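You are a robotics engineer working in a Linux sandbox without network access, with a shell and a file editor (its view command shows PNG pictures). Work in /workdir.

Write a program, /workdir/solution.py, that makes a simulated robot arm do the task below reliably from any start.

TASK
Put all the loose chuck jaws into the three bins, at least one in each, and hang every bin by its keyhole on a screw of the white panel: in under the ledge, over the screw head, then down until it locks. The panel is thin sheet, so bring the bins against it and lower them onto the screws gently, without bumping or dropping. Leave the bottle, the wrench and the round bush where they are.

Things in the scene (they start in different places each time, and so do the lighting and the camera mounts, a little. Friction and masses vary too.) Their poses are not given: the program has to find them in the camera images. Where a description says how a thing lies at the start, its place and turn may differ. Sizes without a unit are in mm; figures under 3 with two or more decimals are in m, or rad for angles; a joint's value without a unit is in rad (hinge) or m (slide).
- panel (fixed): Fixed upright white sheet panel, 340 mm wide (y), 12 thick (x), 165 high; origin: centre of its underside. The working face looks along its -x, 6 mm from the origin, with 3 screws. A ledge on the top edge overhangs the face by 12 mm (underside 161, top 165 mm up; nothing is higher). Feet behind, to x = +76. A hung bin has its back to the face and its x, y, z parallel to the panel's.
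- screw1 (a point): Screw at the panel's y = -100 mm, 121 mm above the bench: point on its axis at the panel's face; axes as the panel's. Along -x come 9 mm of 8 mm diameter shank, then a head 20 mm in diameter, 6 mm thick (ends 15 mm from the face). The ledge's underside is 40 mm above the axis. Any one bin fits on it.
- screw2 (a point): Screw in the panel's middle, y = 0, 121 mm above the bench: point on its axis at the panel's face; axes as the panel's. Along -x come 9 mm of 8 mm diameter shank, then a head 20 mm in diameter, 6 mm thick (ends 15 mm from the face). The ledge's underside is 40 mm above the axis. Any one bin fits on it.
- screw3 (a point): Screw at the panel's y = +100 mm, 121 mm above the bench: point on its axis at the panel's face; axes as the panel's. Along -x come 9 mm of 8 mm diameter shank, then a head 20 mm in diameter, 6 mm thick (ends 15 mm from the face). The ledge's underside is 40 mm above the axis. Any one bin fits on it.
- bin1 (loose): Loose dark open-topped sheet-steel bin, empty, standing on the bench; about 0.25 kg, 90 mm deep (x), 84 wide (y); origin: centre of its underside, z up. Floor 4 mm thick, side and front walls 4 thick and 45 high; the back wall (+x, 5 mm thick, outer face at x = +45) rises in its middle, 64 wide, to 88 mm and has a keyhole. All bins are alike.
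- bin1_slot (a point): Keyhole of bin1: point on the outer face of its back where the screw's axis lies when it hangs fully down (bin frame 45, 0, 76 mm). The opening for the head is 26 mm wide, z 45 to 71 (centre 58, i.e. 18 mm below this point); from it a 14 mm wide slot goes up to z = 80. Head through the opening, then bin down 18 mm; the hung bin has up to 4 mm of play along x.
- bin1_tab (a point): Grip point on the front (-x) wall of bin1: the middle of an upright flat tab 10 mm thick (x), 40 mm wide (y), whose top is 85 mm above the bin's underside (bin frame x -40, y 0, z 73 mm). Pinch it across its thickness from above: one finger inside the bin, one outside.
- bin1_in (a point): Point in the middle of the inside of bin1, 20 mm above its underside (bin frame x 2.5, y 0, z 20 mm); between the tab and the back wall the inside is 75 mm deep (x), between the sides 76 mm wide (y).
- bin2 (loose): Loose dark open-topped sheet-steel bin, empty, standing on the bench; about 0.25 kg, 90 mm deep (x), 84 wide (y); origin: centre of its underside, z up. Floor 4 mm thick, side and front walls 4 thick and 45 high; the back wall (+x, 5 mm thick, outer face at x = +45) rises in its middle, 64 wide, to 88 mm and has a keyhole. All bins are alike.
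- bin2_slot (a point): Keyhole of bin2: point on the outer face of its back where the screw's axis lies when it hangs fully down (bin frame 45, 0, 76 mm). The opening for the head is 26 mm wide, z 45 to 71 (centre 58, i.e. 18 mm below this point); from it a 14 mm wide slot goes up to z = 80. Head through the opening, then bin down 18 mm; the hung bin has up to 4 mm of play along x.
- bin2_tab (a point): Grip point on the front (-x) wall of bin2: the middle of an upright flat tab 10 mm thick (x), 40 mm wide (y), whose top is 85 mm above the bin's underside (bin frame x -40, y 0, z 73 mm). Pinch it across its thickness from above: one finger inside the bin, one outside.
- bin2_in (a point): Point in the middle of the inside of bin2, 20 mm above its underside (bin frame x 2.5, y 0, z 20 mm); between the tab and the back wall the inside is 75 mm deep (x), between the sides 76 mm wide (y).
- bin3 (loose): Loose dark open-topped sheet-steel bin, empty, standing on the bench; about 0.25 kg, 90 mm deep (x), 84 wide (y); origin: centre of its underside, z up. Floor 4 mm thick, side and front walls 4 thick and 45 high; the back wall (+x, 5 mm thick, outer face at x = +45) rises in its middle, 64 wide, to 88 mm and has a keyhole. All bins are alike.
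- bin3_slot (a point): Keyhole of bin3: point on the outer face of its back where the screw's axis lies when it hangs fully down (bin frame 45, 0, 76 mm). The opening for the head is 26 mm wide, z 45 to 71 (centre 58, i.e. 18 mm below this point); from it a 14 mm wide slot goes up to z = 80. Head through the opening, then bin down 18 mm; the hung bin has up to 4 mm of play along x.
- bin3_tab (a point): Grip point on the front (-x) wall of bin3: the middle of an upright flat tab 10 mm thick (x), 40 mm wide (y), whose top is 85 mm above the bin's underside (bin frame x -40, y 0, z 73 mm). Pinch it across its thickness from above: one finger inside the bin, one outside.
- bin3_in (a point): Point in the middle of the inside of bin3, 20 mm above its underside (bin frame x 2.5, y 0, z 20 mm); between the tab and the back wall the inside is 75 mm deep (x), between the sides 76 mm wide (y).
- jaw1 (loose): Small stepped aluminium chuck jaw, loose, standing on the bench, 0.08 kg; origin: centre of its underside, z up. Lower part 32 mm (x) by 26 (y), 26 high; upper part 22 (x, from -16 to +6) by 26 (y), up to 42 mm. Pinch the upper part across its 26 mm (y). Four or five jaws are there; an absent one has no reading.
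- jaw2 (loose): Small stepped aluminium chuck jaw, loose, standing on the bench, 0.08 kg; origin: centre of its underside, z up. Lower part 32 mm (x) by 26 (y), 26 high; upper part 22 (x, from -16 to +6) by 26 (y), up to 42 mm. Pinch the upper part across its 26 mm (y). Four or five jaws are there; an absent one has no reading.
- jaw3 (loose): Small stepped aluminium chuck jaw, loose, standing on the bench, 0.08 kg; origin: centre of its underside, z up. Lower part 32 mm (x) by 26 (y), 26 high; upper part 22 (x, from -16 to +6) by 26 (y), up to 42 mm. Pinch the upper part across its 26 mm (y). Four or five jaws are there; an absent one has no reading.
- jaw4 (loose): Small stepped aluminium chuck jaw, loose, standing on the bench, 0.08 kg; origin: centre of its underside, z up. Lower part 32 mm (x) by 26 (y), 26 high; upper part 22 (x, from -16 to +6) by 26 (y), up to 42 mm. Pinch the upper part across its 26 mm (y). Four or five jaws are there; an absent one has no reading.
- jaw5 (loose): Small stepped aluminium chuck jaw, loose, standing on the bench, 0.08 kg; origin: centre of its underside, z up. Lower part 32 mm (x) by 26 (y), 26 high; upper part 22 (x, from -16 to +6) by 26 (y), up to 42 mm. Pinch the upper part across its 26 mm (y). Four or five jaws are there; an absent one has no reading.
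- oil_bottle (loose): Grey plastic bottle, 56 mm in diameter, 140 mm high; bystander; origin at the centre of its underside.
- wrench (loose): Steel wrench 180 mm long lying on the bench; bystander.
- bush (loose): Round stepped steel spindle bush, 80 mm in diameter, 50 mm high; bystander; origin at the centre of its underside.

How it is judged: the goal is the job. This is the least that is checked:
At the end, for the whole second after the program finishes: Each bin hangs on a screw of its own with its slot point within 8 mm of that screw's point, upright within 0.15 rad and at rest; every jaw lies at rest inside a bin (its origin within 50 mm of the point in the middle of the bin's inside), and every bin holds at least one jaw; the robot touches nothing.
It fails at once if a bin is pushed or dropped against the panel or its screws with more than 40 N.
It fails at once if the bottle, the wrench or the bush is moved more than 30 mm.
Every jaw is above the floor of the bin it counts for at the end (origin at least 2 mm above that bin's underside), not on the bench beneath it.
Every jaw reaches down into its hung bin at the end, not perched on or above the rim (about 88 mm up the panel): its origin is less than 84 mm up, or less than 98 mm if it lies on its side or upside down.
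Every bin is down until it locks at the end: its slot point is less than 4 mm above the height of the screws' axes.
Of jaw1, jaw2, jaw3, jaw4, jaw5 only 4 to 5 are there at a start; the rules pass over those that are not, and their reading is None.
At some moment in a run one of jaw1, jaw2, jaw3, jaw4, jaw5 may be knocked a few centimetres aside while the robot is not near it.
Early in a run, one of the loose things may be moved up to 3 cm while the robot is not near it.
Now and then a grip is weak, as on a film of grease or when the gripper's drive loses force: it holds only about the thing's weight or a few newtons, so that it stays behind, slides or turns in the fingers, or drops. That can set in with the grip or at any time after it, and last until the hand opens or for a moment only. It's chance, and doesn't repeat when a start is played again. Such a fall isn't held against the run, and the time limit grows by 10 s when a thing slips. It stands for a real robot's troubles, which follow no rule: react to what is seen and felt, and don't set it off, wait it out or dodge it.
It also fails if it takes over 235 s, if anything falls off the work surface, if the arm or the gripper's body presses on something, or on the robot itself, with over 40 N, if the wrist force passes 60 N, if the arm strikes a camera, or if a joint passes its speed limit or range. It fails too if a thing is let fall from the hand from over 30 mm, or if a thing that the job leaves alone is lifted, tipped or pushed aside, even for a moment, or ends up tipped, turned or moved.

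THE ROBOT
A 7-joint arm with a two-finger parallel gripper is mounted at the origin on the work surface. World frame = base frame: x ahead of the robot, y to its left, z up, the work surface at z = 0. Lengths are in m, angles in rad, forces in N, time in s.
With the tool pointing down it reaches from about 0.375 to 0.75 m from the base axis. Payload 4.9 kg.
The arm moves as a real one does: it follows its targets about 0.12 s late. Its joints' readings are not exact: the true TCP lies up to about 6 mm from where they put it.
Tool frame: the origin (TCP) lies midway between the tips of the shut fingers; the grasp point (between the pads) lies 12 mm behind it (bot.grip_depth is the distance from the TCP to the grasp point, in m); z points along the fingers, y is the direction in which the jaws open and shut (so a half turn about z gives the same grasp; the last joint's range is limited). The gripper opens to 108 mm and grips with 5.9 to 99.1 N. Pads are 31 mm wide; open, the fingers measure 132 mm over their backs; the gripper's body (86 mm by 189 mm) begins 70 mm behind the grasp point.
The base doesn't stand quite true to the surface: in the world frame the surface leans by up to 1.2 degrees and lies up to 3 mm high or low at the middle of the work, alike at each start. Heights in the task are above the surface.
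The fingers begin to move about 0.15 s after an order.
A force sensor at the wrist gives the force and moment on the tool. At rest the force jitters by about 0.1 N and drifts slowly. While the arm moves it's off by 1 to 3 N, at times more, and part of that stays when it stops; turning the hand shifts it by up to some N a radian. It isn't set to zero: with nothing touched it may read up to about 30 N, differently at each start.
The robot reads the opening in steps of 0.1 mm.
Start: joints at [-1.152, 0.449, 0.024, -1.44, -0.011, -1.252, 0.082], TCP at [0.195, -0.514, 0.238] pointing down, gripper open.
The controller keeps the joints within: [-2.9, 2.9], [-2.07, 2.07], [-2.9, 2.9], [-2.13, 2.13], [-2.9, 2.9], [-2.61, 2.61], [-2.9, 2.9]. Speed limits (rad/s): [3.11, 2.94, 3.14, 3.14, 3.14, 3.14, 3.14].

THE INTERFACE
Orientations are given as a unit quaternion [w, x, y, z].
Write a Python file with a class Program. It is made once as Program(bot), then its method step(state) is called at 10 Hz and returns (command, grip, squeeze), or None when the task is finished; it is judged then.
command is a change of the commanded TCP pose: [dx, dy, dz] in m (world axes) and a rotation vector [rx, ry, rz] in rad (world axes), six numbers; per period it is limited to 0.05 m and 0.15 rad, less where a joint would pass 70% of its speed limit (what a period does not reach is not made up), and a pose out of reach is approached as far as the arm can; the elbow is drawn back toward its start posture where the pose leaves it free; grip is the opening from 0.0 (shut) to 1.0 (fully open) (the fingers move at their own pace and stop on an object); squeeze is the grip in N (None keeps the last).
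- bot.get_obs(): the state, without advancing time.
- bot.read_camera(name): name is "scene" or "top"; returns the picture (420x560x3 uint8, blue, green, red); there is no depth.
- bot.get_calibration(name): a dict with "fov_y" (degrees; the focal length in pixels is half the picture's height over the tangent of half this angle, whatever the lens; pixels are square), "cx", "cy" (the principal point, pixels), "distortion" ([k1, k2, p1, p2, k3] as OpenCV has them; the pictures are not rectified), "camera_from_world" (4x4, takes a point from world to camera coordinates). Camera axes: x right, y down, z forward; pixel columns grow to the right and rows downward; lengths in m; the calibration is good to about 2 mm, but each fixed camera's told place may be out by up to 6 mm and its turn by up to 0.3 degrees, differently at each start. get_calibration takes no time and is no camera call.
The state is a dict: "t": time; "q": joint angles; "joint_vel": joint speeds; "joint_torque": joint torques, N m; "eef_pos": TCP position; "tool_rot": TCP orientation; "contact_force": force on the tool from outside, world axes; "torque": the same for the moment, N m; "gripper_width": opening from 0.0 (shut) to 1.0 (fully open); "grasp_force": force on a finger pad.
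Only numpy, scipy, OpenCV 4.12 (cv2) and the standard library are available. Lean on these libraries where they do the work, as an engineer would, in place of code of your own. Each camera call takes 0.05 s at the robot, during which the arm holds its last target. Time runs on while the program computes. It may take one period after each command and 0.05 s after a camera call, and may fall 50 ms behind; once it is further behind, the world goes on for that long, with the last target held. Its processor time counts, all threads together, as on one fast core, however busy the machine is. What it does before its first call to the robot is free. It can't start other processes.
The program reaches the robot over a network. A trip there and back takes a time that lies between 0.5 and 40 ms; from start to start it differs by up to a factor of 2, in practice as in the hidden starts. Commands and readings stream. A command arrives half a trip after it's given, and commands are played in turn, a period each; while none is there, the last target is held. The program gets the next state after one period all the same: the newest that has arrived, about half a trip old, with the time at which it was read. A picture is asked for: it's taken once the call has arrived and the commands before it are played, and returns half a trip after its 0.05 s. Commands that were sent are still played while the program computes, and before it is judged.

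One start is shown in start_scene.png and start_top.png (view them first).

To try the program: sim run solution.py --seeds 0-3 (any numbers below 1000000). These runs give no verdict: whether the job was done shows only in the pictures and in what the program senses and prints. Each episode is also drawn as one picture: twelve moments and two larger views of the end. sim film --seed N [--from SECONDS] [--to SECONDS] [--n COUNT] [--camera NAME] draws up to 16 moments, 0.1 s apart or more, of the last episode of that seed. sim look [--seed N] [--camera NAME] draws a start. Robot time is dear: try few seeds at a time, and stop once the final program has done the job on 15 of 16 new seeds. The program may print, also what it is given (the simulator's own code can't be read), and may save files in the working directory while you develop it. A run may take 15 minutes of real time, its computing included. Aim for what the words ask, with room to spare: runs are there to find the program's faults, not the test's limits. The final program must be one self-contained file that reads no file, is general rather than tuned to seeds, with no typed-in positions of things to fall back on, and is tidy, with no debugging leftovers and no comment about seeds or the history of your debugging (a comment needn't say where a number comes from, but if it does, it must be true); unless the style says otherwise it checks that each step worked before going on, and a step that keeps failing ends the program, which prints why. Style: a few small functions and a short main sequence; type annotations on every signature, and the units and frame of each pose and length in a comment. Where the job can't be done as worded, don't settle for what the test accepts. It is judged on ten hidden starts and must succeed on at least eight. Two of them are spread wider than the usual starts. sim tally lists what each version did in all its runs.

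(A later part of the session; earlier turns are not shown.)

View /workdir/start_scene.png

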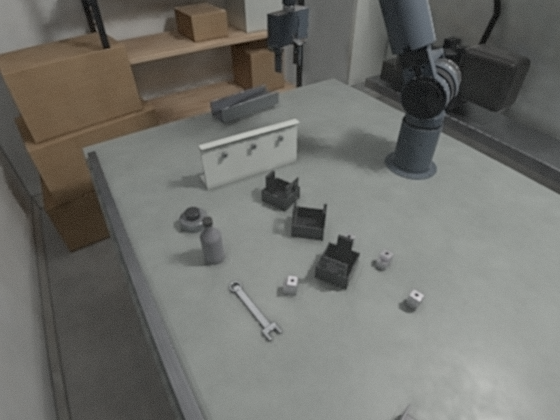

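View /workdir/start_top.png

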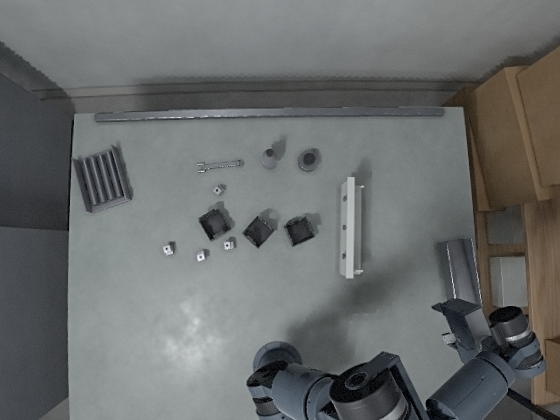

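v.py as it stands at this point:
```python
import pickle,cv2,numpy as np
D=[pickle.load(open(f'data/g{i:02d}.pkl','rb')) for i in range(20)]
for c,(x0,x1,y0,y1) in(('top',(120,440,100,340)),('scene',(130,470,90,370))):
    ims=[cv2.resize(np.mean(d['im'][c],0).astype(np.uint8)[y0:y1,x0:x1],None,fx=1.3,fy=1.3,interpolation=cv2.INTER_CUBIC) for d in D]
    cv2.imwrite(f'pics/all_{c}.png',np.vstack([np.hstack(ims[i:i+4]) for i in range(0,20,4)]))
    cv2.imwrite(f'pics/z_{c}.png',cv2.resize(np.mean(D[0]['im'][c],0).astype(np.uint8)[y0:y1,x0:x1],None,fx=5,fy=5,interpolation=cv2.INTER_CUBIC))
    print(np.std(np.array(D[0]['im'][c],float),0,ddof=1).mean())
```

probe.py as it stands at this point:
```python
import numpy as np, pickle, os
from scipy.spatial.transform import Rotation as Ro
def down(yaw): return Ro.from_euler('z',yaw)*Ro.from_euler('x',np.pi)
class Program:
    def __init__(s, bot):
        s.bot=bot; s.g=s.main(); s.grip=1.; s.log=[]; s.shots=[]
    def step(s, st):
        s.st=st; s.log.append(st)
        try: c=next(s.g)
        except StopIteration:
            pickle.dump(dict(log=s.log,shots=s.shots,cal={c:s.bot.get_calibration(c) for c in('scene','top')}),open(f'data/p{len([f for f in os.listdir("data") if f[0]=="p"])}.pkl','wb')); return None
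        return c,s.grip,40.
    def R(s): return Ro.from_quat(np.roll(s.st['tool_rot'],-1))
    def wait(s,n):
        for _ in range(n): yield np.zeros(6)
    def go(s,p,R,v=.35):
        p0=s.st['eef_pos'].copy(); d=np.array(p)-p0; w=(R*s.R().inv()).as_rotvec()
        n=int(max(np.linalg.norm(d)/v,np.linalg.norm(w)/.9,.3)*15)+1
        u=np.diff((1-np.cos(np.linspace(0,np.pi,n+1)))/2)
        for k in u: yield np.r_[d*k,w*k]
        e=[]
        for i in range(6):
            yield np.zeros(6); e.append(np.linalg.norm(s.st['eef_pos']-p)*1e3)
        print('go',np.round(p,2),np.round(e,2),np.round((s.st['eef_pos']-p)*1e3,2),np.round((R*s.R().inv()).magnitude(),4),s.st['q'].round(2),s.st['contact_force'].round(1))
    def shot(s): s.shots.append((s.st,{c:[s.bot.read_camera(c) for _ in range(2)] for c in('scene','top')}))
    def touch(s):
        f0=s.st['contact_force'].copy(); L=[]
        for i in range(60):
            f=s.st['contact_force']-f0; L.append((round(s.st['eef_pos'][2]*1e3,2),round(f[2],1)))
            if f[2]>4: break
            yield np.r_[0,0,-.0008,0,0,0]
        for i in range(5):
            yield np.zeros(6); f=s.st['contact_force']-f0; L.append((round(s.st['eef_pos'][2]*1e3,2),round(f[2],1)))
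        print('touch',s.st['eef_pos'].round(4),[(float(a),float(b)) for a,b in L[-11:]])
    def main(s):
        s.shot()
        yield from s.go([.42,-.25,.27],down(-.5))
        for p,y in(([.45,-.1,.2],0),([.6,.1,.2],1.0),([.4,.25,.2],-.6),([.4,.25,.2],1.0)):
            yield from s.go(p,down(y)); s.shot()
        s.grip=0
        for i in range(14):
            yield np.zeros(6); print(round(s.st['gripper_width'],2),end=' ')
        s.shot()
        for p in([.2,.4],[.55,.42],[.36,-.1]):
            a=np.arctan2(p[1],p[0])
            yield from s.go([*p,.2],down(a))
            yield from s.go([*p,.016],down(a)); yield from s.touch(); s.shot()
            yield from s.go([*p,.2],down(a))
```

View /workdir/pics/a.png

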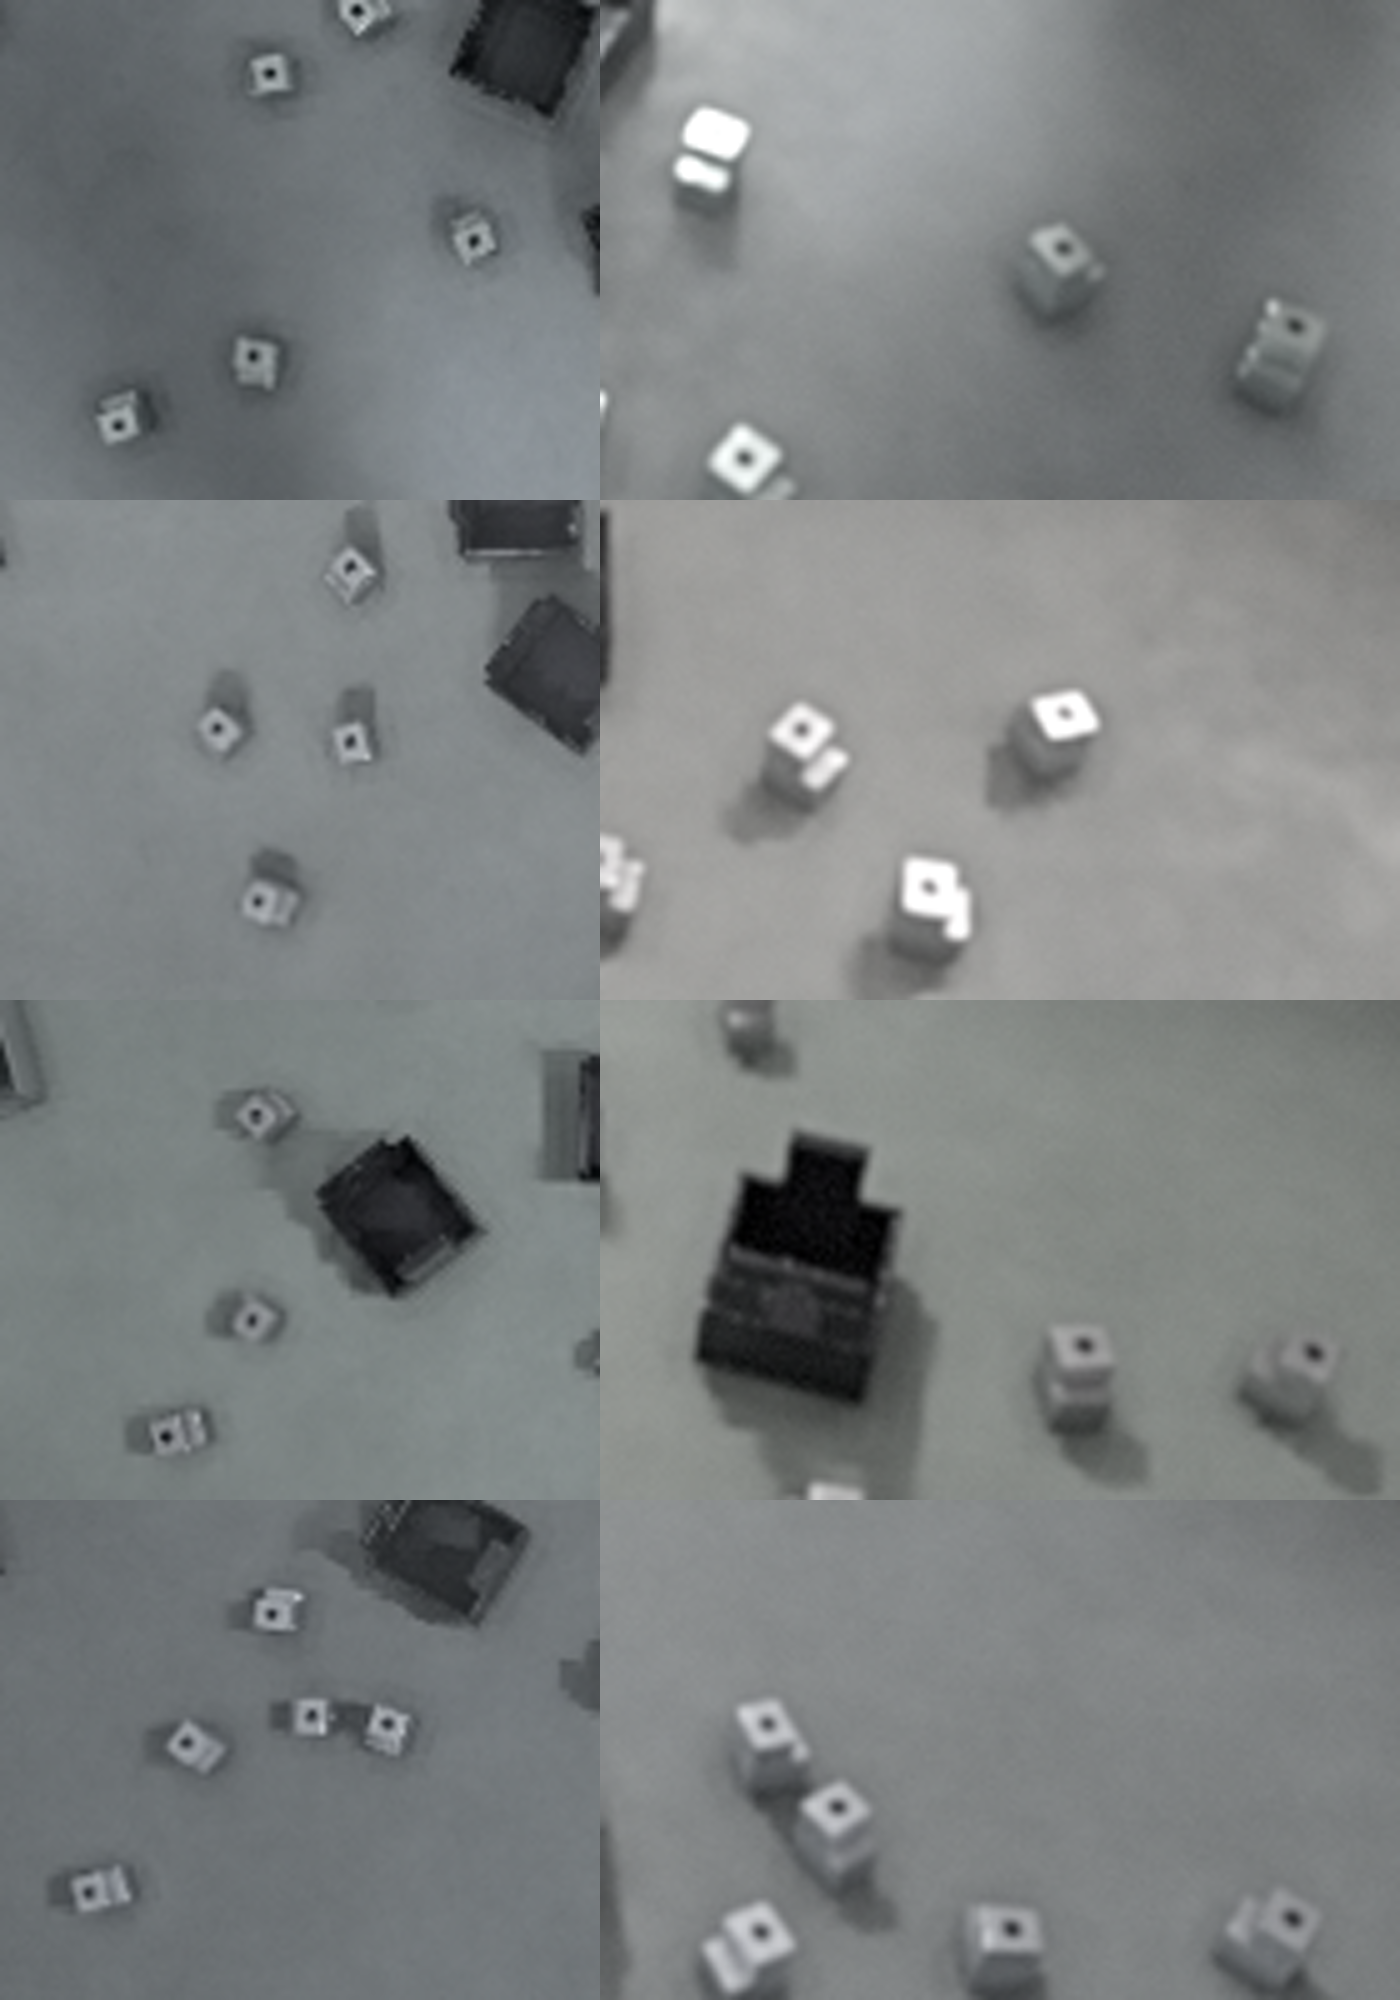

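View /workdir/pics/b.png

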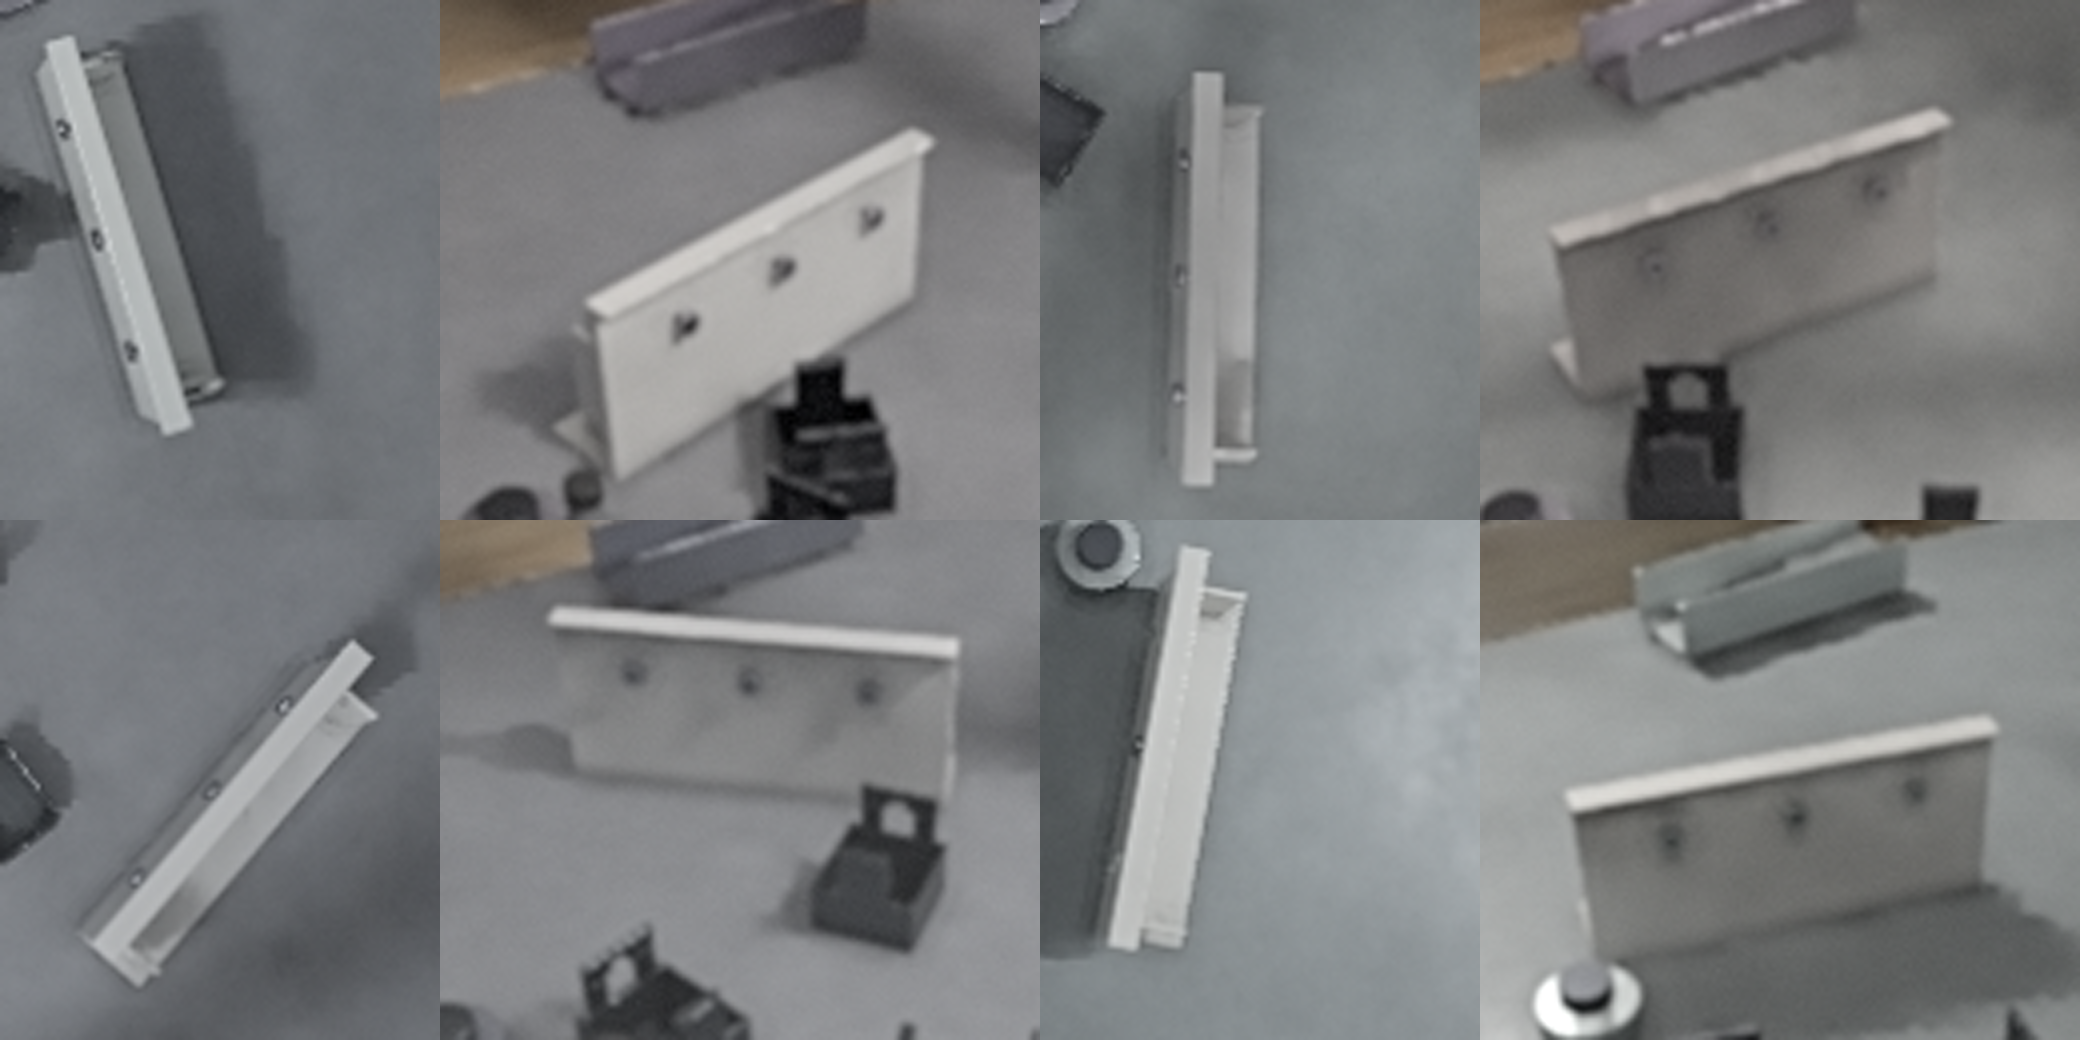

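```bash
cd /workdir; cat > vis.py <<'E'
"""Put the chuck jaws into the bins and hang the bins on the panel's screws.

Lengths are in m, angles in rad, forces in N. A pose is a 4x4 matrix. Unless a comment says
otherwise, poses and points are in the bench frame: the world frame, leaned and lowered so that
the work surface is z = 0.
"""
from collections.abc import Generator, Sequence
from dataclasses import dataclass
from itertools import product
from typing import Any

import cv2
import numpy as np
from numpy.typing import ArrayLike
from scipy import ndimage
from scipy.optimize import least_squares
from scipy.spatial.transform import Rotation

cv2.setNumThreads(1)
Array = np.ndarray
MM = 1e-3


# ---------------------------------------------------------------- geometry

def pose(xyz: ArrayLike = (0, 0, 0), turn: ArrayLike = (0, 0, 0)) -> Array:
    """Pose from a position (m) and a rotation vector (rad)."""
    result = np.eye(4)
    result[:3, :3] = cv2.Rodrigues(np.array(turn, float))[0]
    result[:3, 3] = xyz
    return result


def flat(x: float = 0, y: float = 0, z: float = 0, yaw: float = 0) -> Array:
    """Upright pose at x, y, z (m), turned by yaw (rad)."""
    return pose((x, y, z), (0, 0, yaw))


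def apply(frame: Array, points: ArrayLike) -> Array:
    """Points (m) given in `frame`, expressed in that frame's parent."""
    return np.asarray(points) @ frame[:3, :3].T + frame[:3, 3]


def yaw_of(frame: Array) -> float:
    """Heading (rad) of a pose's x axis."""
    return float(np.arctan2(frame[1, 0], frame[0, 0]))


def boxes(*rows: Sequence[float]) -> Array:
    """Boxes as [box, low/high corner, xyz] in m, from rows x0, x1, y0, y1, z0, z1 in mm."""
    return np.array(rows, float).reshape(-1, 3, 2).transpose(0, 2, 1) * MM


def depth_in(solid: Array, points: Array) -> Array:
    """How deep (m) points in a solid's frame lie in it; outside, minus their distance."""
    out = np.maximum(solid[:, 0] - points[:, None], points[:, None] - solid[:, 1])
    return -(np.linalg.norm(np.maximum(out, 0), axis=2) + np.minimum(out.max(2), 0)).min(1)


def blocked(solid: Array, eye: Array, points: Array, reach: float = np.inf) -> Array:
    """Which rays from `eye` through `points` (solid's frame, m) hit it; reach 1 ends at them."""
    span = (solid - eye)[None] / ((points - eye)[:, None, None] + 1e-12)
    enter, leave = span.min(2).max(2), span.max(2).min(2)
    return ((enter < leave) & (enter < reach)).any(1)


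def edge_samples(solid: Array, step: float) -> tuple[Array, Array]:
    """Points about `step` (m) apart on all box edges, and the edges' directions."""
    points, along = [], []
    for box, axis, sides in product(solid, range(3), product((0, 1), repeat=2)):
        count = max(1, round((box[1, axis] - box[0, axis]) / step))
        row = np.tile(box[np.insert(sides, axis, 0), range(3)], (count, 1))
        row[:, axis] += (np.arange(count) + 0.5) / count * (box[1, axis] - box[0, axis])
        points.append(row)
        along.append(np.tile(np.eye(3)[axis], (count, 1)))
    return np.vstack(points), np.vstack(along)


@dataclass
class Model:
    """A thing made of boxes, with the edges by which it is seen (own frame, m)."""
    solid: Array
    points: Array
    along: Array
    brighter: Array | None = None  # direction to each edge's bright side; None: a dark outline


def dark_model(solid: Array, step: float) -> Model:
    """A thing that is seen by its dark outline."""
    return Model(solid, *edge_samples(solid, step))


def bright_model(solid: Array, step: float, hole: ArrayLike | None = None) -> Model:
    """A thing that is seen by its bright upward faces, and by a dark hole (centre, m) in one."""
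    points, along = edge_samples(solid, step)
    side = np.cross(along, (0, 0, 1))
    points, along, side = np.vstack([points] * 2), np.vstack([along] * 2), np.vstack([side, -side])
    inside = [depth_in(solid, points + 1e-4 * (a * side + (0, 0, b))) > 0
              for a, b in ((1, -1), (1, 1), (-1, -1))]
    keep = inside[0] & ~inside[1] & ~inside[2]
    edges = [points[keep], along[keep], side[keep]]
    if hole is not None:
        ring = np.array([flat(yaw=a)[:3, 0] for a in np.arange(12) * np.pi / 6])
        more = [hole + HOLE_RADIUS * ring, np.cross(ring, (0, 0, 1)), ring]
        edges = [np.vstack(pair) for pair in zip(edges, more)]
    return Model(solid, *edges)


# ---------------------------------------------------------------- the cell and its things

# The bench frame in the world frame, from touching the surface; it is alike at each start.
BENCH = pose((0, 0, -8.6 * MM), (-0.0168, -0.0093, 0))
HOLE_RADIUS = 4 * MM
BIN = dark_model(boxes(
    (-45, 45, -42, 42, 0, 4), (-45, 45, -42, -38, 0, 45), (-45, 45, 38, 42, 0, 45),
    (-45, -41, -42, 42, 0, 45), (40, 45, -42, 42, 0, 45), (-45, -35, -20, 20, 4, 85),
    (40, 45, -32, -13, 45, 88), (40, 45, 13, 32, 45, 88), (40, 45, -13, -7, 71, 88),
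    (40, 45, 7, 13, 71, 88), (40, 45, -7, 7, 80, 88)), 6 * MM)
JAW = bright_model(boxes((-16, 16, -13, 13, 0, 26), (-16, 6, -13, 13, 26, 42)), 3.5 * MM,
                   hole=(-5 * MM, 0, 42 * MM))
LEDGE = bright_model(boxes((-18, 6, -170, 170, 161, 165)), 5 * MM)


# ---------------------------------------------------------------- vision

class Camera:
    """A fixed camera and its latest picture."""

    def __init__(self, calibration: dict[str, Any]) -> None:
        focal = 210 / np.tan(np.radians(calibration["fov_y"]) / 2)  # px
        self.matrix = np.array([[focal, 0, calibration["cx"]], [0, focal, calibration["cy"]],
                                [0, 0, 1]])
        self.distortion = np.array(calibration["distortion"], float)
        self.view = np.array(calibration["camera_from_world"]) @ BENCH  # camera from bench

    def load(self, pictures: list[Array]) -> None:
        """Average the pictures; keep the log brightness and its slope per pixel."""
        grey = np.mean(pictures, axis=(0, 3), dtype=np.float32)
        self.light = np.log(grey + 30)
        self.slope = np.dstack([cv2.Scharr(self.light, -1, *d, scale=1 / 32)
                                for d in ((1, 0), (0, 1))])

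    def project(self, points: Array, view: Array | None = None) -> Array:
        """Pixels of bench points (m)."""
        view = self.view if view is None else view
        return cv2.projectPoints(apply(view, points).reshape(-1, 3), np.zeros(3), np.zeros(3),
                                 self.matrix, self.distortion)[0].reshape(-1, 2)

    def eye(self, frame: Array) -> Array:
        """The camera's position (m) in the given frame."""
        return np.linalg.inv(self.view @ frame)[:3, 3]


def sample(picture: Array, pixels: Array) -> Array:
    """Values of a picture at a 2-D array of pixel positions."""
    return cv2.remap(picture, pixels.astype(np.float32), None, cv2.INTER_LINEAR,
                     borderMode=cv2.BORDER_REPLICATE)


Obstacle = tuple[Array, Array]  # boxes (own frame, m) and their pose


def seen_edges(camera: Camera, model: Model, at: Array, screens: Sequence[Obstacle] = ()
               ) -> tuple[Array, Array, Array]:
    """A model's visible edge points (own frame, m), their pixels and dark-to-bright normals."""
    eye, points = camera.eye(at), model.points
    across = np.cross(model.along, points - eye)
    across /= np.linalg.norm(across, axis=1, keepdims=True)
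    if model.brighter is None:
        left, right = (blocked(model.solid, eye, points + s * 1e-4 * across) for s in (1, -1))
        across *= np.where(left, -1, 1)[:, None]
        keep = left != right
        keep[keep] = ~blocked(model.solid, eye, (points + 4 * MM * across)[keep])
    else:
        across *= np.sign(np.sum(across * model.brighter, 1))[:, None]
        keep = ~blocked(model.solid, eye, points, 0.999)
    for (solid, frame), shift in product(screens, (-4 * MM, 4 * MM)):
        there = apply(np.linalg.inv(frame) @ at, points + shift * across)
        keep &= ~blocked(solid, camera.eye(frame), there)
    if not keep.any():
        return np.zeros((0, 3)), np.zeros((0, 2)), np.zeros((0, 2))
    ends = np.vstack([points, points + MM * across, points + MM * model.along])[np.tile(keep, 3)]
    pixels, beside, ahead = np.split(camera.project(apply(at, ends)), 3)
    normal = (ahead - pixels)[:, ::-1] * (1, -1)
    normal *= np.sign(np.sum(normal * (beside - pixels), 1))[:, None]
    return points[keep], pixels, normal / (np.linalg.norm(normal, axis=1, keepdims=True) + 1e-12)


def agreement(camera: Camera, pixels: Array, normal: Array, shifts: Array) -> Array:
    """For each shift (px) of some edges, how well the picture shows them: 1 is best, 0 none."""
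    slope = sample(camera.slope, pixels + shifts[:, None])
    rise = np.sum(slope * normal, 2)
    size = np.linalg.norm(slope, axis=2)
    return np.mean(rise * np.abs(rise) / ((size + 1e-6) * (size + 0.04)), 1)


def search(cameras: Sequence[Camera], model: Model, guesses: Sequence[Array], radius: float,
           step: float) -> tuple[float, Array]:
    """Best score and pose among the guesses, each slid over the bench by up to `radius` (m)."""
    ticks = np.arange(-radius, radius + step / 2, step)
    slides = np.array(list(product(ticks, ticks, [0])))
    middle = apply(guesses[0], model.points.mean(0))
    shifts = [c.project(middle + slides) - c.project(middle) for c in cameras]
    scores = np.array([np.mean([agreement(c, *seen_edges(c, model, guess)[1:], shift)
                                for c, shift in zip(cameras, shifts)], 0) for guess in guesses])
    which, slide = np.unravel_index(scores.argmax(), scores.shape)
    return float(scores.max()), pose(slides[slide]) @ guesses[which]


@dataclass
class Match:
    """Edge points of a model (own frame, m) and the pixels where a camera shows them."""
    camera: Camera
    points: Array
    pixels: Array
    normal: Array
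    weight: Array

    def misfit(self, at: Array, view: Array | None = None) -> Array:
        """Weighted distances (px) from the edges found to those of the model at a pose."""
        if not len(self.points):
            return np.zeros(0)
        error = self.camera.project(apply(at, self.points), view) - self.pixels
        return self.weight * np.sum(error * self.normal, 1)


def match(camera: Camera, model: Model, at: Array, reach: float,
          screens: Sequence[Obstacle] = ()) -> Match:
    """Find each edge of a model in the picture, up to `reach` (px) from where it should be."""
    points, pixels, normal = seen_edges(camera, model, at, screens)
    if not len(points):
        return Match(camera, points, pixels, normal, np.zeros(0))
    ticks = np.arange(-reach - 0.5, reach + 0.6, 0.5)
    profile = np.sum(sample(camera.slope, pixels + ticks[:, None, None] * normal) * normal, 2)
    peak = profile[1:-1].argmax(0) + 1
    before, top, after = (profile[peak + k, range(len(peak))] for k in (-1, 0, 1))
    good = (top > 0.015) & (top > before) & (top > after)
    offset = ticks[peak] + 0.25 * (after - before) / np.maximum(2 * top - before - after, 1e-6)
    return Match(camera, points[good], (pixels + offset[:, None] * normal)[good], normal[good],
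                 np.minimum(top[good] / 0.06, 1))


ON_BENCH = (1, 1, 0, 0, 0, 10)  # how far a fit may move a pose: x, y, z (m), turns (rad)


def refine(cameras: Sequence[Camera], model: Model, at: Array, play: ArrayLike = ON_BENCH,
           screens: Sequence[Obstacle] = (), reaches: Sequence[float] = (2, 1)) -> Array:
    """Fit a pose to the pictures; `play` is its expected error along and about its own axes."""
    free, change = np.flatnonzero(play), np.zeros(6)

    def moved(values: Array) -> Array:
        change[free] = values * np.take(play, free)
        return at @ pose(change[:3], change[3:])

    values = np.zeros(len(free))
    for reach in reaches:
        matches = [match(c, model, moved(values), reach, screens) for c in cameras]
        values = least_squares(
            lambda v: np.concatenate([soften(m.misfit(moved(v))) for m in matches] + [v]),
            values, x_scale="jac", max_nfev=8).x
    return moved(values)


def soften(error: Array) -> Array:
    """Pixel errors as residuals in which outliers count little (Cauchy loss)."""
    return np.sign(error) * np.sqrt(np.log1p((error / 0.4) ** 2))


GRID = 2.5 * MM  # cell size of plan views
PLAN = np.stack(np.meshgrid(np.arange(0.15, 0.9, GRID), np.arange(-0.6, 0.62, GRID),
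                            indexing="ij"), 2)  # x, y (m) of their cells


def plan_view(camera: Camera, height: float) -> Array:
    """The log brightness, redrawn on the PLAN grid for things at a height (m)."""
    coarse = cv2.resize(PLAN, None, fx=1 / 4, fy=1 / 4)
    pixels = camera.project(np.insert(coarse, 2, height, 2)).reshape(coarse.shape)
    return sample(camera.light, cv2.resize(pixels, PLAN.shape[1::-1]))


def blur(picture: Array, size: float) -> Array:
    """A plan view smoothed over `size` (m)."""
    return cv2.GaussianBlur(picture, (0, 0), size / GRID)


def peaks(score: Array, apart: float, count: int) -> Array:
    """The x, y (m) of a plan view's highest peaks that lie `apart` (m) or more."""
    found = score == ndimage.maximum_filter(score, 2 * round(apart / GRID) + 1)
    return PLAN[found][np.argsort(-score[found])[:count]]


def turns(xy: Array, count: int, z: float = 0) -> list[Array]:
    """Upright poses at xy, z (m), evenly turned."""
    return [flat(*xy, z, yaw) for yaw in np.arange(count) * 2 * np.pi / count]


def find_bins(cameras: Sequence[Camera]) -> list[tuple[float, Array]]:
    views = [plan_view(c, 30 * MM) for c in cameras]
    dark = np.minimum(*[blur(v, 80 * MM) - blur(v, 18 * MM) for v in views])
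    found = [search(cameras, BIN, turns(xy, 36), 15 * MM, 3 * MM) for xy in peaks(dark, 35 * MM, 5)]
    return [(s, refine(cameras, BIN, at)) for s, at in found]


def find_jaws(cameras: Sequence[Camera]) -> list[tuple[float, Array]]:
    views = [plan_view(c, 42 * MM) for c in cameras]
    spot = blur(views[1], 4 * MM) - blur(views[1], 1.5 * MM)
    spot = np.minimum(spot, 2 * (blur(views[1], 7 * MM) - blur(views[1], 14 * MM)) + 0.05)
    found = [search(cameras, JAW, [g @ flat(5 * MM) for g in turns(xy, 24)], 3 * MM, 1.5 * MM) for xy in peaks(spot, 12 * MM, 14)]
    return [(s, refine(cameras, JAW, at, reaches=(1,))) for s, at in found]


def find_panel(cameras: Sequence[Camera]) -> tuple[float, Array]:
    views = [plan_view(c, 165 * MM) for c in cameras]
    ridge = cv2.resize(np.minimum(*[blur(v, 5 * MM) - blur(v, 20 * MM) for v in views]).clip(-0.05, 0.1), None, fx=.5, fy=.5, interpolation=cv2.INTER_AREA)
    best = []
    for yaw in np.arange(0, np.pi, np.pi / 60):
        end = np.round(np.array([np.cos(yaw), -np.sin(yaw)]) * 34).astype(int)
        line = cv2.line(np.zeros((69, 69), np.float32), 34 - end, 34 + end, 1, 2)
        score = cv2.filter2D(ridge, -1, line / line.sum(), borderType=cv2.BORDER_CONSTANT)
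        best.append((score.max(), yaw, score.argmax()))
    _, yaw, cell = max(best)
    xy = PLAN[::2, ::2].reshape(-1, 2)[cell]
    fits = []
    for side in (0, np.pi):
        guesses = [flat(*xy, 0, yaw + side + d) @ flat(6 * MM) for d in np.arange(-3, 4) * 0.012]
        fits.append(search(cameras, LEDGE, guesses, 24 * MM, 2 * MM))
    s, at = min(fits, key=lambda f: cameras[0].eye(f[1])[0])
    return s, refine(cameras, LEDGE, at, reaches=(3, 2))
E
cat > t1.py <<'E'
import pickle,sys,time
from vis import *
def draw(cams,items,crop=((130,470,90,370),(120,440,100,340)),z=3):
    out=[]
    for c,(x0,x1,y0,y1) in zip(cams,crop):
        I=cv2.cvtColor(cv2.resize((np.exp(c.light)-30).clip(0,255).astype(np.uint8)[y0:y1,x0:x1],None,fx=z,fy=z,interpolation=cv2.INTER_CUBIC),cv2.COLOR_GRAY2BGR)
        for m,at,*r in items:
            for u in seen_edges(c,m,at,*r)[1]:
                v=((u-(x0,y0)+.5)*z-.5).round().astype(int); cv2.circle(I,v,0 if z<4 else 1,(0,0,255),-1)
        out.append(I)
    h=max(o.shape[0] for o in out)
    return np.hstack([np.pad(o,((0,h-o.shape[0]),(0,0),(0,0))) for o in out])
def load(i):
    d=pickle.load(open(f'data/g{i:02d}.pkl','rb'))
    cams=[Camera(d['cal'][c]) for c in('scene','top')]
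    for c,n in zip(cams,('scene','top')): c.load(d['im'][n][:2])
    return cams
if __name__=='__main__':
  for i in range(20):
    cams=load(i)
    t=time.process_time();B=find_bins(cams);t1=time.process_time();P=find_panel(cams);t2=time.process_time();J=find_jaws(cams);t3=time.process_time()
    print(i,np.round([t1-t,t2-t1,t3-t2],2),np.round([b[0] for b in B],2),round(P[0],2),P[1][:2,3].round(3),round(yaw_of(P[1]),2),np.round([b[0] for b in J],2))
    cv2.imwrite(f'pics/f{i}.png',draw(cams,[(BIN,b[1]) for b in B[:3]]+[(LEDGE,P[1])]+[(JAW,j[1]) for j in J if j[0]>.25]))
E
python3 t1.py
```

```text
0 [2.28 0.22 0.23] [0.53 0.49 0.52 0.28 0.27] 0.65 [ 0.411 -0.355] -2.18 [0.34 0.41 0.34 0.5  0.17 0.09 0.07 0.08 0.2  0.08 0.1  0.08 0.12 0.05]
1 [2.22 0.21 0.22] [0.64 0.36 0.35 0.21 0.15] 0.68 [ 0.418 -0.308] -1.84 [0.33 0.28 0.27 0.3  0.32 0.22 0.13 0.16 0.13 0.08 0.13 0.19 0.13 0.17]
2 [2.2  0.22 0.23] [0.59 0.69 0.71 0.27 0.31] 0.68 [ 0.438 -0.332] -1.54 [0.54 0.57 0.51 0.23 0.5  0.37 0.28 0.12 0.17 0.1  0.1  0.05 0.06 0.01]
3 [2.26 0.22 0.23] [0.63 0.6  0.4  0.28 0.34] 0.6 [ 0.523 -0.189] -1.3 [0.59 0.56 0.39 0.6  0.23 0.14 0.15 0.15 0.1  0.14 0.16 0.18 0.17 0.12]
4 [2.33 0.23 0.23] [0.57 0.53 0.58 0.36 0.24] 0.41 [ 0.436 -0.383] -2.12 [0.47 0.5  0.44 0.41 0.1  0.18 0.09 0.11 0.24 0.15 0.19 0.17 0.17 0.14]
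5 [2.29 0.22 0.23] [0.61 0.58 0.42 0.28 0.26] 0.71 [ 0.471 -0.278] -1.88 [0.62 0.57 0.68 0.59 0.18 0.12 0.12 0.22 0.12 0.11 0.11 0.12 0.13 0.12]
6 [2.38 0.24 0.24] [0.63 0.34 0.54 0.27 0.19] 0.73 [ 0.574 -0.185] -1.35 [0.51 0.49 0.41 0.35 0.07 0.45 0.1  0.14 0.09 0.13 0.15 0.13 0.06 0.09]
7 [2.28 0.22 0.23] [0.32 0.37 0.27 0.26 0.36] 0.65 [ 0.424 -0.368] -2.02 [0.56 0.73 0.6  0.68 0.57 0.21 0.17 0.14 0.1  0.14 0.15 0.12 0.18 0.21]
8 [2.29 0.23 0.24] [0.66 0.62 0.69 0.25 0.19] 0.63 [ 0.506 -0.234] -1.6 [0.56 0.58 0.57 0.61 0.15 0.13 0.18 0.13 0.18 0.1  0.03 0.1  0.11 0.13]
9 [2.3  0.22 0.24] [0.27 0.54 0.58 0.23 0.23] 0.63 [ 0.533 -0.25 ] -1.49 [0.38 0.3  0.44 0.42 0.32 0.19 0.16 0.1  0.11 0.12 0.13 0.13 0.17 0.09]
10 [2.3  0.23 0.23] [0.56 0.67 0.47 0.31 0.28] 0.74 [ 0.477 -0.297] -2.27 [0.53 0.53 0.47 0.49 0.11 0.12 0.2  0.12 0.12 0.1  0.1  0.11 0.11 0.1 ]
11 [2.28 0.22 0.23] [0.65 0.35 0.66 0.29 0.19] 0.6 [ 0.463 -0.299] -1.82 [0.56 0.14 0.43 0.13 0.43 0.15 0.09 0.48 0.08 0.19 0.15 0.11 0.15 0.11]
12 [2.26 0.22 0.23] [0.42 0.63 0.63 0.26 0.18] 0.68 [ 0.54 -0.19] -1.76 [0.68 0.65 0.63 0.56 0.23 0.21 0.07 0.01 0.06 0.13 0.14 0.17 0.15 0.21]
13 [2.25 0.22 0.23] [0.31 0.58 0.35 0.22 0.28] 0.69 [ 0.475 -0.314] -1.56 [0.29 0.48 0.44 0.39 0.18 0.16 0.16 0.22 0.12 0.06 0.2  0.16 0.04 0.19]
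14 [2.26 0.22 0.23] [0.37 0.33 0.23 0.43 0.27] 0.71 [ 0.509 -0.344] -1.98 [0.59 0.51 0.43 0.54 0.6  0.25 0.12 0.17 0.19 0.1  0.15 0.08 0.12 0.13]
15 [2.27 0.22 0.23] [0.25 0.5  0.61 0.34 0.26] 0.68 [ 0.42  -0.384] -2.21 [0.62 0.68 0.56 0.57 0.1  0.12 0.26 0.15 0.14 0.13 0.11 0.16 0.12 0.17]
16 [2.27 0.22 0.23] [0.59 0.53 0.44 0.3  0.21] 0.63 [ 0.417 -0.273] -1.51 [0.43 0.29 0.34 0.37 0.4  0.13 0.14 0.1  0.16 0.06 0.06 0.13 0.19 0.24]
17 [2.3  0.23 0.24] [0.61 0.39 0.45 0.27 0.22] 0.31 [ 0.352 -0.541] -1.49 [0.12 0.17 0.12 0.32 0.2  0.12 0.36 0.18 0.26 0.16 0.34 0.2  0.14 0.13]
18 [2.32 0.23 0.23] [0.49 0.65 0.58 0.15 0.1 ] 0.7 [ 0.475 -0.366] -1.79 [0.59 0.69 0.41 0.55 0.17 0.16 0.13 0.44 0.08 0.11 0.15 0.07 0.19 0.1 ]
19 [2.35 0.22 0.23] [0.28 0.59 0.56 0.09 0.24] 0.63 [ 0.527 -0.277] -2.0 [0.47 0.42 0.4  0.42 0.42 0.19 0.14 0.23 0.25 0.23 0.16 0.23 0.12 0.15]
```

```bash
cd /workdir; python3 - <<'E'
s=open('probe.py').read()
s=s[:s.index('    def main')].replace('-.0008','-.0003').replace('f[2]>4','f[2]>2').replace("print('go'","(lambda *a:0)('go'")
s+='''    def main(s):
        s.shot()
        for p,y in(([.42,-.27,.24],-.3),([.42,-.12,.2],.4),([.6,-.15,.2],.4),([.7,.0,.2],.6),([.4,.05,.16],.7),([.6,.25,.16],.8),([.6,.25,.16],-2.2),([.4,.25,.14],.7),([.4,.25,.14],-.6),([.45,.42,.14],.4),([.25,.4,.14],.2)):
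            yield from s.go(p,down(y),.4); s.shot()
        if os.path.exists('data/p2.pkl'): return
        for p in([.4,.3],[.6,.42],[.4,-.15],[.58,-.15],[.7,-.2]):
            a=np.arctan2(p[1],p[0]); z=-.0086+.0093*p[0]-.0168*p[1]
            yield from s.go([*p,.2],down(a+(1.57 if p[1]<0 else 0)))
            yield from s.go([*p,z+.005],s.R()); yield from s.touch(); print('pred',z)
            yield from s.go([*p,.2],s.R())
'''
open('probe.py','w').write(s)
E
sim run probe.py --seeds 0; sim run probe.py --seeds 7-9; ls data/p*
```

```text
seed 0: ran (66.89 s, 0.06 s of it while the program computed)
  peaks (forces smoothed over 0.04 s; joint_speed as a share of its limit): {'wrist_N': 12.01, 'joint_speed': 0.44}
  printed:
    touch [ 0.4002  0.2998 -0.0086] [(-7.25, 0.0), (-7.56, -0.2), (-7.85, -0.4), (-8.15, -0.3), (-8.46, -0.3), (-8.57, 6.5), (-8.6, 9.6), (-8.63, 9.9), (-8.6, 10.2), (-8.62, 10.3), (-8.61, 10.6)]
    pred -0.00992
    touch [ 0.5999  0.4198 -0.0091] [(-7.46, -0.0), (-7.82, -0.3), (-8.11, -0.2), (-8.44, -0.3), (-8.72, -0.3), (-8.96, 2.4), (-9.02, 3.5), (-9.02, 5.1), (-9.0, 6.3), (-9.06, 7.1), (-9.05, 8.2)]
    pred -0.010076
    touch [ 0.4001 -0.15   -0.0024] [(-0.92, 0.2), (-1.2, 0.2), (-1.5, 0.2), (-1.82, 0.0), (-2.11, 0.1), (-2.29, 7.9), (-2.35, 11.0), (-2.35, 10.8), (-2.34, 11.2), (-2.33, 11.3), (-2.35, 11.3)]
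    pred -0.002360000000000001
    touch [ 0.58  -0.15  -0.001] [(0.48, 0.2), (0.2, 0.3), (-0.11, 0.4), (-0.39, 0.5), (-0.71, 0.3), (-0.99, 2.8), (-1.02, 5.1), (-1.01, 6.0), (-1.05, 6.2), (-1.01, 6.6), (-1.03, 7.0)]
    pred -0.0006860000000000008
    touch [ 7.000e-01 -2.002e-01  6.000e-04] [(1.94, 0.3), (1.63, 0.4), (1.31, 0.1), (1.02, 0.1), (0.7, 1.1), (0.68, 3.4), (0.64, 6.2), (0.63, 6.6), (0.62, 7.2), (0.59, 7.6), (0.59, 8.1)]
    pred 0.0012699999999999994
seed 0 drawn, picture: /workdir/pics/film_23_0.png
1 run
seed 7: stopped at 47.85 s: the force at the wrist passed 60 N (47.85 s)
  peaks (forces smoothed over 0.04 s; joint_speed as a share of its limit): {'wrist_N': 80.14, 'joint_speed': 0.43}
  printed:
    touch [ 0.4002  0.2998 -0.0086] [(-7.25, -0.2), (-7.53, -0.2), (-7.86, -0.4), (-8.15, -0.1), (-8.46, -0.1), (-8.6, 6.7), (-8.6, 9.8), (-8.62, 9.9), (-8.61, 10.2), (-8.61, 10.5), (-8.61, 10.6)]
    pred -0.00992
    touch [ 0.5999  0.4199 -0.009 ] [(-7.47, 0.1), (-7.77, 0.3), (-8.13, 0.1), (-8.43, 0.1), (-8.72, 0.0), (-8.97, 2.3), (-8.99, 3.6), (-9.01, 5.2), (-9.07, 6.3), (-9.05, 7.4), (-9.04, 8.3)]
    pred -0.010076
seed 8: ran (67.43 s)
  peaks (forces smoothed over 0.04 s; joint_speed as a share of its limit): {'wrist_N': 11.37, 'joint_speed': 0.44}
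  printed:
    touch [ 0.4003  0.2998 -0.0086] [(-7.19, 0.2), (-7.5, 0.2), (-7.81, 0.1), (-8.09, -0.0), (-8.41, -0.1), (-8.57, 6.3), (-8.61, 9.3), (-8.6, 9.8), (-8.63, 10.0), (-8.61, 10.3), (-8.61, 10.6)]
    pred -0.00992
    touch [ 0.5999  0.4199 -0.0091] [(-7.4, -0.2), (-7.76, -0.2), (-8.07, -0.3), (-8.39, -0.1), (-8.74, 0.2), (-8.96, 2.4), (-8.97, 3.5), (-9.04, 5.1), (-9.04, 6.4), (-9.04, 7.6), (-9.07, 8.3)]
    pred -0.010076
    touch [ 0.4001 -0.1501 -0.0023] [(-0.84, 0.2), (-1.15, 0.0), (-1.47, 0.2), (-1.77, 0.0), (-2.05, 0.4), (-2.3, 6.7), (-2.32, 10.2), (-2.34, 10.5), (-2.35, 10.6), (-2.33, 10.5), (-2.34, 10.7)]
    pred -0.002360000000000001
    touch [ 0.58   -0.15   -0.0011] [(0.22, 0.1), (-0.08, 0.1), (-0.4, -0.2), (-0.69, -0.2), (-0.98, 1.5), (-1.02, 4.9), (-1.05, 8.6), (-1.08, 8.9), (-1.06, 9.1), (-1.07, 9.6), (-1.08, 9.6)]
    pred -0.0006860000000000008
    touch [ 7.000e-01 -2.002e-01  6.000e-04] [(1.91, 0.2), (1.63, 0.1), (1.31, 0.0), (1.02, -0.0), (0.72, 0.4), (0.67, 3.0), (0.62, 6.1), (0.61, 6.4), (0.63, 6.9), (0.66, 7.4), (0.59, 7.8)]
    pred 0.0012699999999999994
seed 9: stopped at 59.76 s: the arm or the gripper's body pressed on something with over 40 N (gripper body/arm wrist3 on panel_c1) (59.76 s)
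  peaks (forces smoothed over 0.04 s; joint_speed as a share of its limit): {'wrist_N': 37.5, 'joint_speed': 0.44}
  printed:
    touch [ 0.4002  0.2998 -0.0086] [(-7.23, -0.3), (-7.54, -0.2), (-7.85, -0.2), (-8.14, -0.2), (-8.44, -0.3), (-8.58, 6.4), (-8.63, 9.3), (-8.62, 9.5), (-8.62, 9.8), (-8.6, 10.1), (-8.62, 10.4)]
    pred -0.00992
    touch [ 0.5999  0.4199 -0.009 ] [(-7.49, 0.2), (-7.8, 0.2), (-8.15, 0.1), (-8.47, 0.1), (-8.75, 0.4), (-8.99, 3.1), (-9.01, 4.1), (-9.01, 5.6), (-9.0, 6.9), (-9.05, 7.8), (-9.04, 8.9)]
    pred -0.010076
    touch [ 0.4001 -0.15   -0.0024] [(-0.87, 0.0), (-1.18, 0.0), (-1.47, 0.1), (-1.79, 0.1), (-2.08, 0.3), (-2.31, 7.3), (-2.33, 10.3), (-2.34, 10.6), (-2.35, 10.6), (-2.34, 10.5), (-2.35, 10.8)]
    pred -0.002360000000000001
    touch [ 0.5802 -0.1499  0.0032] [(4.49, 0.0), (4.49, 0.1), (4.43, -0.0), (4.23, 0.3), (3.66, 0.1), (3.25, 5.8), (3.22, 7.6), (3.21, 7.7), (3.21, 8.0), (3.21, 8.4), (3.21, 8.7)]
    pred -0.0006860000000000008
seed 7 drawn, picture: /workdir/pics/film_26_7.png
seed 8 drawn, picture: /workdir/pics/film_26_8.png
seed 9 drawn, picture: /workdir/pics/film_26_9.png
3 run
data/p0.pkl
data/p1.pkl
data/p2.pkl
```

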